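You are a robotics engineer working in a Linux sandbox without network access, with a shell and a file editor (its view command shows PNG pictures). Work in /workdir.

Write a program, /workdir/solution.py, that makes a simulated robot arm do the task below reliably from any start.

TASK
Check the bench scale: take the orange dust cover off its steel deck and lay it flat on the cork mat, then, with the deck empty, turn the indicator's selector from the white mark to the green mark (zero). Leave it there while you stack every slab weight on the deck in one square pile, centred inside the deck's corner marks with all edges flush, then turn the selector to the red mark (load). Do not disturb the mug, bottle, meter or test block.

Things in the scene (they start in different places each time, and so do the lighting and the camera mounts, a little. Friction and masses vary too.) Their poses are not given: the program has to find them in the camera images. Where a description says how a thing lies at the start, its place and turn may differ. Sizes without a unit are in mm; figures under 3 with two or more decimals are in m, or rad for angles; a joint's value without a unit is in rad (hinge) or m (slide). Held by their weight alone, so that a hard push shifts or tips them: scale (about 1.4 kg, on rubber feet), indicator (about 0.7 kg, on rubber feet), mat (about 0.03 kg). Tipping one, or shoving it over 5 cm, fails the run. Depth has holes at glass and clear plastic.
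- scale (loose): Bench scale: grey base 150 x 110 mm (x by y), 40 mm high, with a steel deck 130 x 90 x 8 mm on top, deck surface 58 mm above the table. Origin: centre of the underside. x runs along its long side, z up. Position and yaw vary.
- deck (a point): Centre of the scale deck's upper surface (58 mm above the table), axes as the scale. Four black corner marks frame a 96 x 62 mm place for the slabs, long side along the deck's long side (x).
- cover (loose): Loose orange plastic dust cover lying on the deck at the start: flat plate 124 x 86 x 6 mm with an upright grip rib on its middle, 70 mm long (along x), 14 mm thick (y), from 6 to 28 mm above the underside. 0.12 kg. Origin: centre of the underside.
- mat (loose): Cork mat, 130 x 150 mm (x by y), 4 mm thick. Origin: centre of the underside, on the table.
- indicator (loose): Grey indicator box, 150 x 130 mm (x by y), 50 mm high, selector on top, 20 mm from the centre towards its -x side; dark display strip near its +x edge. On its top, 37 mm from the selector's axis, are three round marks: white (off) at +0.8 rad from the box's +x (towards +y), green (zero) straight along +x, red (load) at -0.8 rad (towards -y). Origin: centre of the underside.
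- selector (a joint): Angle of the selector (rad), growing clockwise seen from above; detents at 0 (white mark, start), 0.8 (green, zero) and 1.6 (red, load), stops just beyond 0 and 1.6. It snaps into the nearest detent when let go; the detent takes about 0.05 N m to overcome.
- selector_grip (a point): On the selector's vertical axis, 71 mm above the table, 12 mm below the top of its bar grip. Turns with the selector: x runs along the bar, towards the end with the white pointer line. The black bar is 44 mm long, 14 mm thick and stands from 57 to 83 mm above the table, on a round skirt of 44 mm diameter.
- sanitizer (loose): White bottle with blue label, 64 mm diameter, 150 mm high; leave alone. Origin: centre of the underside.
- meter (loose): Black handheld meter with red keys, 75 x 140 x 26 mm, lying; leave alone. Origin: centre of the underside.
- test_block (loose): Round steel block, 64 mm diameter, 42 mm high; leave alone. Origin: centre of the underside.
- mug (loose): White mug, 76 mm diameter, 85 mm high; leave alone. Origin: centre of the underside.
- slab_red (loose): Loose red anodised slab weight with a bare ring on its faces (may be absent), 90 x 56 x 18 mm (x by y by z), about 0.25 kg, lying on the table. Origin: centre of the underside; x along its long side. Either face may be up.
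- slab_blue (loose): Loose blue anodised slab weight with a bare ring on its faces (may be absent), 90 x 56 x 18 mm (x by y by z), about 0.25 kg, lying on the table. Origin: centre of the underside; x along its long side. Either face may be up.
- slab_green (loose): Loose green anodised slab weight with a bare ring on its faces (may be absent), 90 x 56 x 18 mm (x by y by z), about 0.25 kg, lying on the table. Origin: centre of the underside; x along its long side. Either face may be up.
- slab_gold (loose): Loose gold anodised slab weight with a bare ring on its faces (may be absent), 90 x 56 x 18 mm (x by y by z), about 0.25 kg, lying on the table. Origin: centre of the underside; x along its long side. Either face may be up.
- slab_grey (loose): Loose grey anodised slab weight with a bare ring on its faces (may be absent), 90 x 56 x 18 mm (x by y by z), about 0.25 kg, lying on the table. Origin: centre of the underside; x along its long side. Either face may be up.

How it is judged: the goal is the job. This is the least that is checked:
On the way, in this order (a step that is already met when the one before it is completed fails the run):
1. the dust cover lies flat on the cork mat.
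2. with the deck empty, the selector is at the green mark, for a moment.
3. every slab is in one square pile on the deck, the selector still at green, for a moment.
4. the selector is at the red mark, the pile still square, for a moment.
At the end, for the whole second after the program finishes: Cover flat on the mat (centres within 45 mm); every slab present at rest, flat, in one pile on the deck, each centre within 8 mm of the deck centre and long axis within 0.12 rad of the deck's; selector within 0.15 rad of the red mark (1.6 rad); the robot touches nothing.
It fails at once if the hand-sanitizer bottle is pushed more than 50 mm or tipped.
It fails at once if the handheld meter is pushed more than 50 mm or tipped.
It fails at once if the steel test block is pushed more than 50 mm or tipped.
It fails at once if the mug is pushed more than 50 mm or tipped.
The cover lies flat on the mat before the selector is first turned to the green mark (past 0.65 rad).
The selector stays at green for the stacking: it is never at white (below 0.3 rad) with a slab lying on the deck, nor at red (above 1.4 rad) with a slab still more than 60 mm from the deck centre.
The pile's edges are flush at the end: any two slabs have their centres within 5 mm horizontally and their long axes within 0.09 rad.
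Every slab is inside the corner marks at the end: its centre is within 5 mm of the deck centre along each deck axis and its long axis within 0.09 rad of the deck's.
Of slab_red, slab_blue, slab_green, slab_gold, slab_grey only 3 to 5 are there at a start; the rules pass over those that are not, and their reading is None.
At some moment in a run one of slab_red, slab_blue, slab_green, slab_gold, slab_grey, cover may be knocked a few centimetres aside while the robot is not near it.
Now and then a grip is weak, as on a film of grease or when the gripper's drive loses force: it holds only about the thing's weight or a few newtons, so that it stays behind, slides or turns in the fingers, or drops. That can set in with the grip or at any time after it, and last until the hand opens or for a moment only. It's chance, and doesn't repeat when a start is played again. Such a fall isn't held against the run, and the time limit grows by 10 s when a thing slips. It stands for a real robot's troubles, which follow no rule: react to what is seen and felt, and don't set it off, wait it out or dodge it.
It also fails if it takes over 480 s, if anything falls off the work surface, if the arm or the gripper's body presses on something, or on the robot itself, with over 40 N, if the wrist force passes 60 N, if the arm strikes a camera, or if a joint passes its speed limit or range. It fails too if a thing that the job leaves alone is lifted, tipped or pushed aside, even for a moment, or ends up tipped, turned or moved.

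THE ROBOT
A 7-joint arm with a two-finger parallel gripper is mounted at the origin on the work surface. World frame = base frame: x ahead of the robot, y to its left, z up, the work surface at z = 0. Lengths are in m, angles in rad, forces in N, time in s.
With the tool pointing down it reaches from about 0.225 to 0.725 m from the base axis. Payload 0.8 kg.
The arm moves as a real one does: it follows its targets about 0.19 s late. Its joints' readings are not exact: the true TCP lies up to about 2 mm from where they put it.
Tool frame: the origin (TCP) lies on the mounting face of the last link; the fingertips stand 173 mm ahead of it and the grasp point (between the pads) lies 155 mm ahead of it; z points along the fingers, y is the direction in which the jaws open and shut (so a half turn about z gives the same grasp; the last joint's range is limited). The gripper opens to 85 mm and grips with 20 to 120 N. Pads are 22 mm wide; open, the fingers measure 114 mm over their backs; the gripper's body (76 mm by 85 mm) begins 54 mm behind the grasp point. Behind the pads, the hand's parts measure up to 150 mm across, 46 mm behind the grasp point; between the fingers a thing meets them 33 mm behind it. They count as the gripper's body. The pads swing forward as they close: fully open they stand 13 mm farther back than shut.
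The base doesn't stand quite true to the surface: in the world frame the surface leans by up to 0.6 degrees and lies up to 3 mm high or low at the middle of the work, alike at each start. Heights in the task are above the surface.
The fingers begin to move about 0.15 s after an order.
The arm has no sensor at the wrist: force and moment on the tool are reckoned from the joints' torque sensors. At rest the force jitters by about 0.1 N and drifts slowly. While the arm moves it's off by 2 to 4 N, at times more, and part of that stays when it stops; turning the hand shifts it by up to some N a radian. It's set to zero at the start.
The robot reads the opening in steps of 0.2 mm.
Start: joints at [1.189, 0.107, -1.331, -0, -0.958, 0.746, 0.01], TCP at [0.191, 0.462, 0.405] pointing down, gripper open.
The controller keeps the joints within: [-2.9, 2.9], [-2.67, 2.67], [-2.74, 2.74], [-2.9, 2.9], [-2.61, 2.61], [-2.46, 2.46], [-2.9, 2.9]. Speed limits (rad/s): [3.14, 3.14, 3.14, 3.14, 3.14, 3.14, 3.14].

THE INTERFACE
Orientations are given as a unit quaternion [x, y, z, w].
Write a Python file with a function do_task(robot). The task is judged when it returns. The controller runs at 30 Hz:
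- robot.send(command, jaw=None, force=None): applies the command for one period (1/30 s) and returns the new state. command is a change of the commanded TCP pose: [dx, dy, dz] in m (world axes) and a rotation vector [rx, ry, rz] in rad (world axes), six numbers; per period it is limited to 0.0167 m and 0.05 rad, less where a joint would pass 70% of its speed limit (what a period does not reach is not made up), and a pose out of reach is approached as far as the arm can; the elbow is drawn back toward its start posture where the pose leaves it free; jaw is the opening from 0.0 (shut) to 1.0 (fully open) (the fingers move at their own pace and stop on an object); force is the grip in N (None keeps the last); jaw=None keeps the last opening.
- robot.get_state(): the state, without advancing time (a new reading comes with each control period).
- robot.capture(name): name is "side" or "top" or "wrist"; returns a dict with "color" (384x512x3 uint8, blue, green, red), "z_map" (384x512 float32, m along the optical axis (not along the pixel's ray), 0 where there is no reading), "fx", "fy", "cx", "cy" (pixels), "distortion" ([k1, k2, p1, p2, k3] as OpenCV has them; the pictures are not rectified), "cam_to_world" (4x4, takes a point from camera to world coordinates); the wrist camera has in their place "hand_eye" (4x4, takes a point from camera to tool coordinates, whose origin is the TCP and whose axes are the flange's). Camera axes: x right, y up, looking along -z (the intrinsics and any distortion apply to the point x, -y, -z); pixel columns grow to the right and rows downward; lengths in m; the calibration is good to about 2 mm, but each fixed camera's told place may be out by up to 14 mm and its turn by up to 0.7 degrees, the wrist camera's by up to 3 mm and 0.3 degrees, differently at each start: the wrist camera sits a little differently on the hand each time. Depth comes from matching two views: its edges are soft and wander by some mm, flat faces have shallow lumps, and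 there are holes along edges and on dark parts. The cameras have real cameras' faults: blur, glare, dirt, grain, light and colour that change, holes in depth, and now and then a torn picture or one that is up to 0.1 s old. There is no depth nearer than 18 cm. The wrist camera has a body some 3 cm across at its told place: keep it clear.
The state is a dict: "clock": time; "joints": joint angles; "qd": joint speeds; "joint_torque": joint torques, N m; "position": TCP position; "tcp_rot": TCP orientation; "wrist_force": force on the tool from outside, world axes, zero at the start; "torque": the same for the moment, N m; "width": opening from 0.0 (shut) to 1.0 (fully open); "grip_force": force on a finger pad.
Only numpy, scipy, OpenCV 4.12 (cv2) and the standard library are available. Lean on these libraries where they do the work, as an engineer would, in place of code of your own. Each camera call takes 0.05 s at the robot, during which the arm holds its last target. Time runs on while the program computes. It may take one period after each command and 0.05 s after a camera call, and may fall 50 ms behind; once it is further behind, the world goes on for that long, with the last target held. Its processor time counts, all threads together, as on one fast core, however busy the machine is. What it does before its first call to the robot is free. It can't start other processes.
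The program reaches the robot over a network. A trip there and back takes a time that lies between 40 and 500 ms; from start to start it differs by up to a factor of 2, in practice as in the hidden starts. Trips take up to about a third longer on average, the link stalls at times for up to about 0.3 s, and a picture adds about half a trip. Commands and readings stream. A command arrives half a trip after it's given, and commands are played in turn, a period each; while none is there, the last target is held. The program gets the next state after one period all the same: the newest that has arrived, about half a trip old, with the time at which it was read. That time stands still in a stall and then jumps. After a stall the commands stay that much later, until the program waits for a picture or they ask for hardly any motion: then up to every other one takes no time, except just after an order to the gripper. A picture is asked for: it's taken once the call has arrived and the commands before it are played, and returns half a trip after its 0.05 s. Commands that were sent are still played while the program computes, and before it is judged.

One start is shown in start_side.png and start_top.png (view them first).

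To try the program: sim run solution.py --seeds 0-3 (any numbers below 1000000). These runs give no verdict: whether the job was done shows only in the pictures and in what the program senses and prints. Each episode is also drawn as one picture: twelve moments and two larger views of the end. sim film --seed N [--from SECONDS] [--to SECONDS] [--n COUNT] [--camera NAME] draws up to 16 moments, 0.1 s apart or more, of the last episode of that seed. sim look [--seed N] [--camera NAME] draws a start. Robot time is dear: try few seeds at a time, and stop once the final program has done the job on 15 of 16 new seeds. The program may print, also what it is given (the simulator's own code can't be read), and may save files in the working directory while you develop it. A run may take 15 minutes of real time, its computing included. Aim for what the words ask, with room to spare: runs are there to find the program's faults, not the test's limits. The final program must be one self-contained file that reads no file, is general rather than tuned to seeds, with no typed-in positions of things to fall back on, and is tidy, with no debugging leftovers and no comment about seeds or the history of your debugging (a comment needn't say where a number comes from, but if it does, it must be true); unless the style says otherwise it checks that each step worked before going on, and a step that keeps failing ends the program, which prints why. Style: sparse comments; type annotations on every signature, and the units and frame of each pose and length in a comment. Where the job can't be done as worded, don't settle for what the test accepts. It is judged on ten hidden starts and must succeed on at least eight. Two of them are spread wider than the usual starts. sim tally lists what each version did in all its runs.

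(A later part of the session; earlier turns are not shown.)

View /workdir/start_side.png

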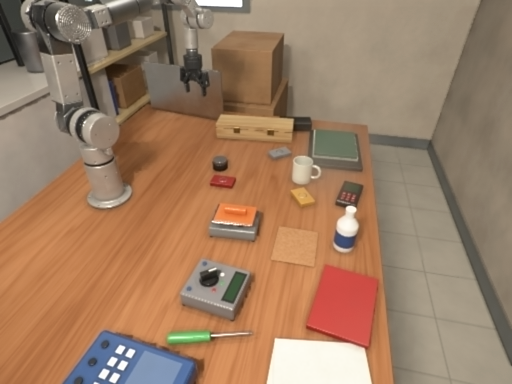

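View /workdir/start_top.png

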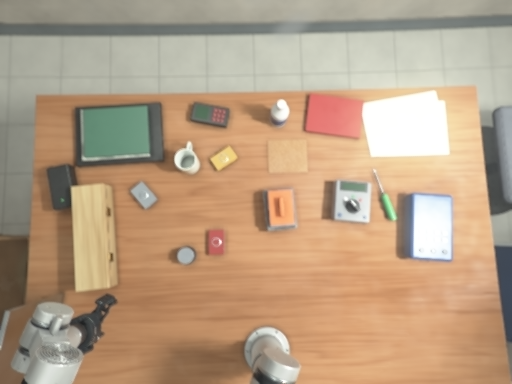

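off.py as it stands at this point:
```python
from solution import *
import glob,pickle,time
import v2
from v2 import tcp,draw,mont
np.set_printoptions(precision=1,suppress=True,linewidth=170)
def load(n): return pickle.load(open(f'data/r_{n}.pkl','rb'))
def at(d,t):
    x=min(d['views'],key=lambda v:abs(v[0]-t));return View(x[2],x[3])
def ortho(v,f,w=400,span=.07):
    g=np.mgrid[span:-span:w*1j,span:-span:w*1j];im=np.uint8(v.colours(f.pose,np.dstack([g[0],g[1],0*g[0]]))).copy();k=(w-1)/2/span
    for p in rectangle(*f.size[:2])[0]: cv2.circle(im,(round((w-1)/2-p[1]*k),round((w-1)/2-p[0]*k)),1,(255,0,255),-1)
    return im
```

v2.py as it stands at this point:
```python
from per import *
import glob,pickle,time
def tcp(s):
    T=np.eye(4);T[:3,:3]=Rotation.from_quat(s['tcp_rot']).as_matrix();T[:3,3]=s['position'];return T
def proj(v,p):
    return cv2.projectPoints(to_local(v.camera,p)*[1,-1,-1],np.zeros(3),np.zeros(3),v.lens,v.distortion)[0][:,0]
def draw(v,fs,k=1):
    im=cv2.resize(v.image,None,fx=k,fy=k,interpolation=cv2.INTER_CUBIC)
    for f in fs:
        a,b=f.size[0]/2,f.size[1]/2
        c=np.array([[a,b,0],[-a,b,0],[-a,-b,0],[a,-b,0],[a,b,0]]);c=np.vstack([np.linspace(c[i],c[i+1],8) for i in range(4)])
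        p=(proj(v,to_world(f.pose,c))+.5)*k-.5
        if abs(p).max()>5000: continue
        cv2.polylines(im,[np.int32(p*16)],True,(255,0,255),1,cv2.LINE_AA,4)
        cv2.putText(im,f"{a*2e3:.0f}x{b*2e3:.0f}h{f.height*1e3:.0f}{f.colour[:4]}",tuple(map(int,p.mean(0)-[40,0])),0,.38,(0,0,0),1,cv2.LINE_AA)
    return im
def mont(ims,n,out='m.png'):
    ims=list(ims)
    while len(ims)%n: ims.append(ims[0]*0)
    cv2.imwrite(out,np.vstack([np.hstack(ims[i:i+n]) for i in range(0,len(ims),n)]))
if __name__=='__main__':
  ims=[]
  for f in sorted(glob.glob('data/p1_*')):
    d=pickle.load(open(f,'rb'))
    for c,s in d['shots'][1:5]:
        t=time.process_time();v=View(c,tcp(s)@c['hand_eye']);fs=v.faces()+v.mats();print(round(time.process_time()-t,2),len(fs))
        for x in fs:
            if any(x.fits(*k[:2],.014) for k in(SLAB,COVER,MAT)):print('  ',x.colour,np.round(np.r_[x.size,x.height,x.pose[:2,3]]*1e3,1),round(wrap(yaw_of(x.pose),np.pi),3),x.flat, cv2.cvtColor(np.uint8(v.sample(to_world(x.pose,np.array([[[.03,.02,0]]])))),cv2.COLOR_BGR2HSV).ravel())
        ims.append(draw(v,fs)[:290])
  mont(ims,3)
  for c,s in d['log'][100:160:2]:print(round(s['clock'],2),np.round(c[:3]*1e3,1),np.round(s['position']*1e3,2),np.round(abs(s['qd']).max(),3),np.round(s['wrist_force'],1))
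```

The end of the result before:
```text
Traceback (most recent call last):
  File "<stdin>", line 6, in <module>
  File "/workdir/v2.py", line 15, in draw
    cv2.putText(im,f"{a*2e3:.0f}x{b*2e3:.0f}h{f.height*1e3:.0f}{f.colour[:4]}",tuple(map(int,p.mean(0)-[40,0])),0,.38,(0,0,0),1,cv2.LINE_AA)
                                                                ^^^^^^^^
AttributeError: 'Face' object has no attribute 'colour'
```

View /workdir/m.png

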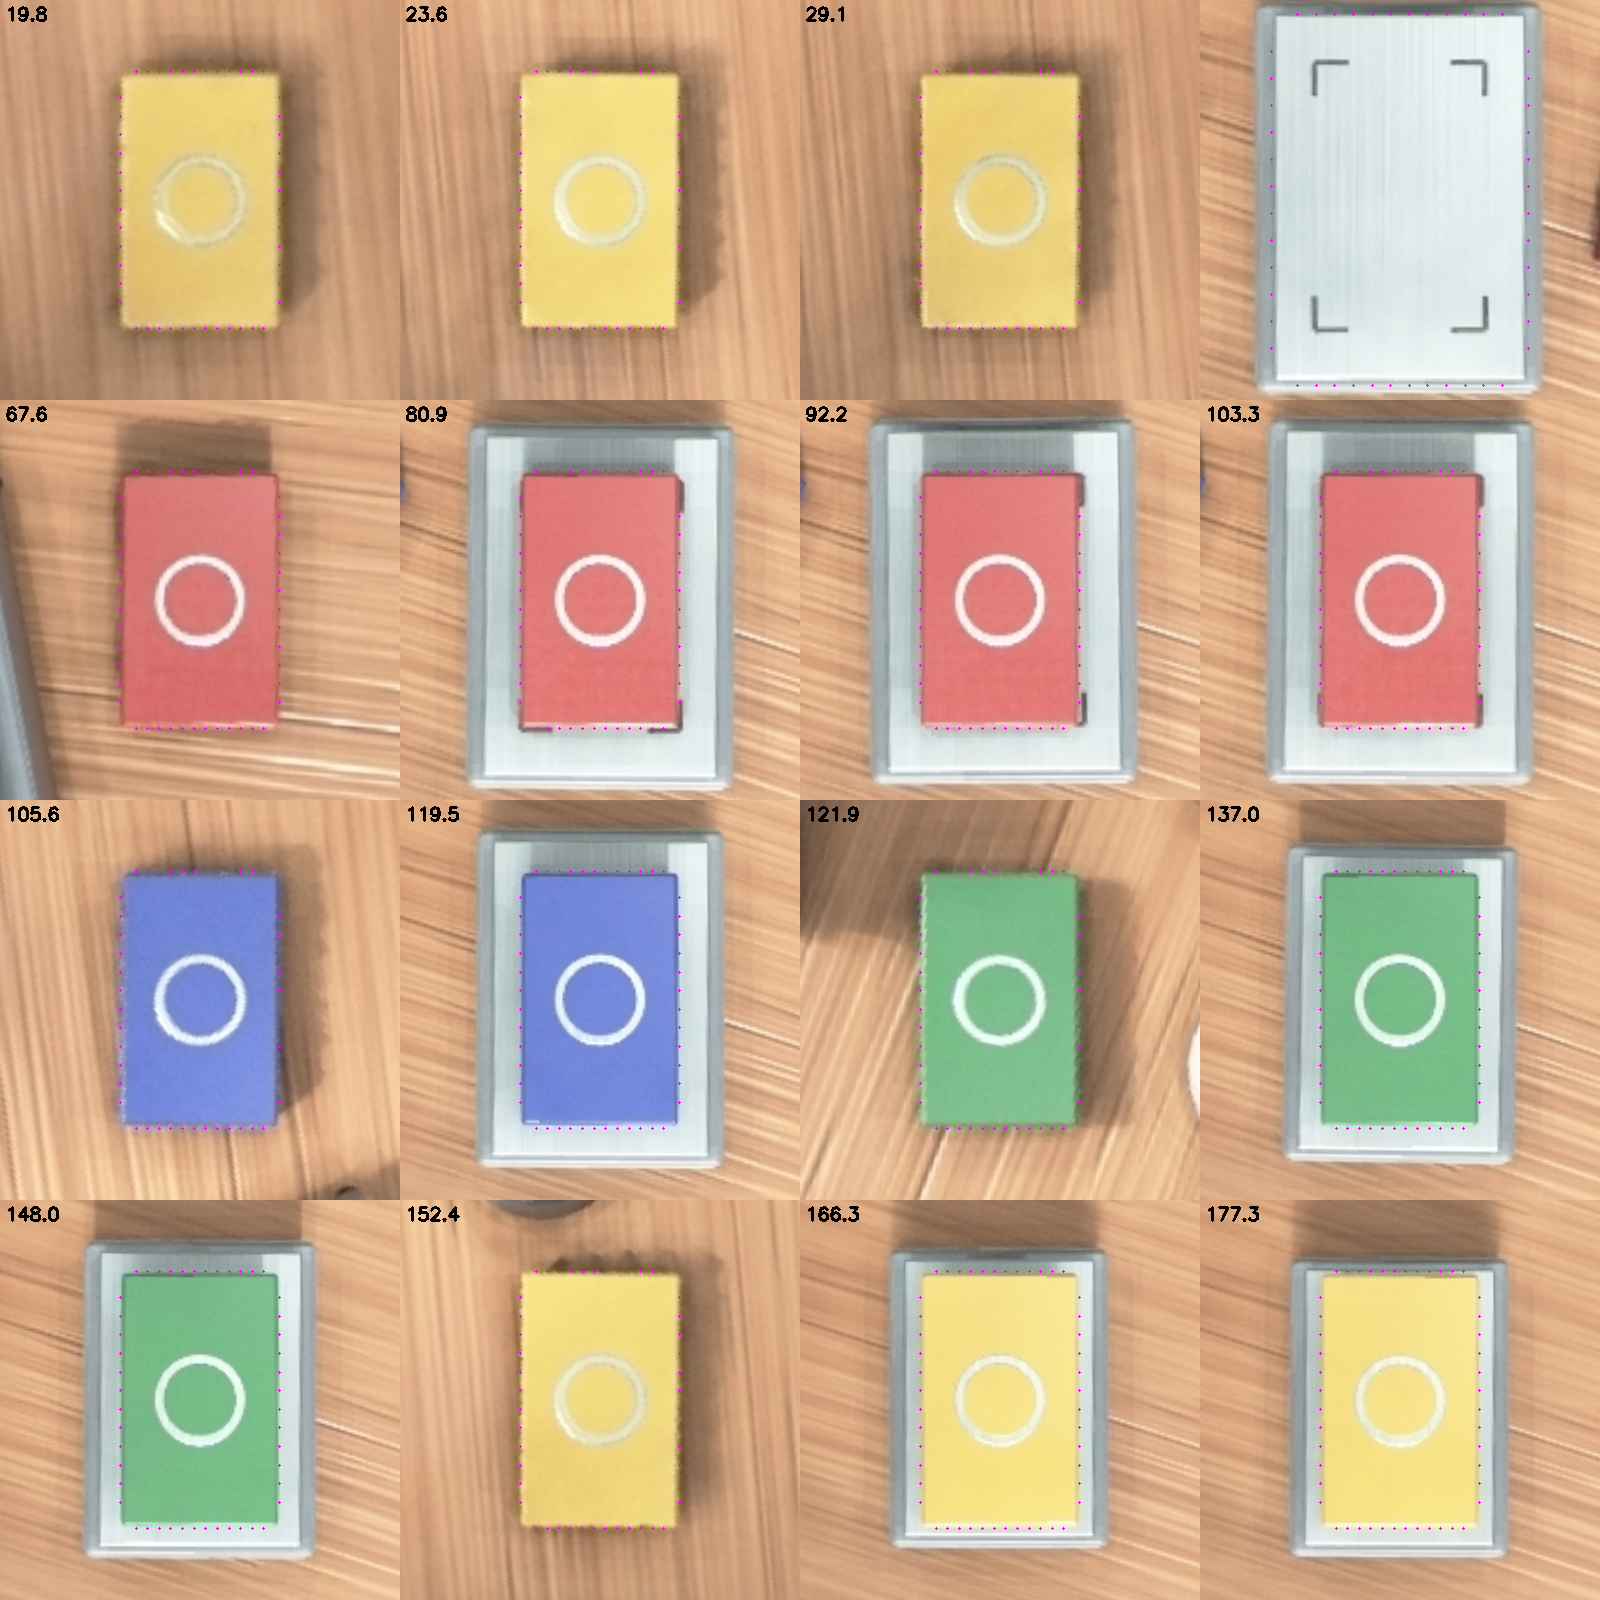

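```bash
cd /workdir; sed -i 's/{f.colour\[:4\]}//' v2.py; python3 - <<'E'
from off import *
ims=[]
for n,ts in((77670,(52,53,76.9,94.5,231.7)),(6817,(179.5,181.6,197.3,216.2))):
  d=load(n)
  for t in ts:
    v=at(d,t);ims.append(draw(v,v.faces));print(t,len(v.covers()))
mont(ims,3)
E
```

View /workdir/m.png

```text
52 0
53 0
76.9 1
94.5 1
231.7 1
179.5 1
181.6 1
197.3 1
216.2 1
```

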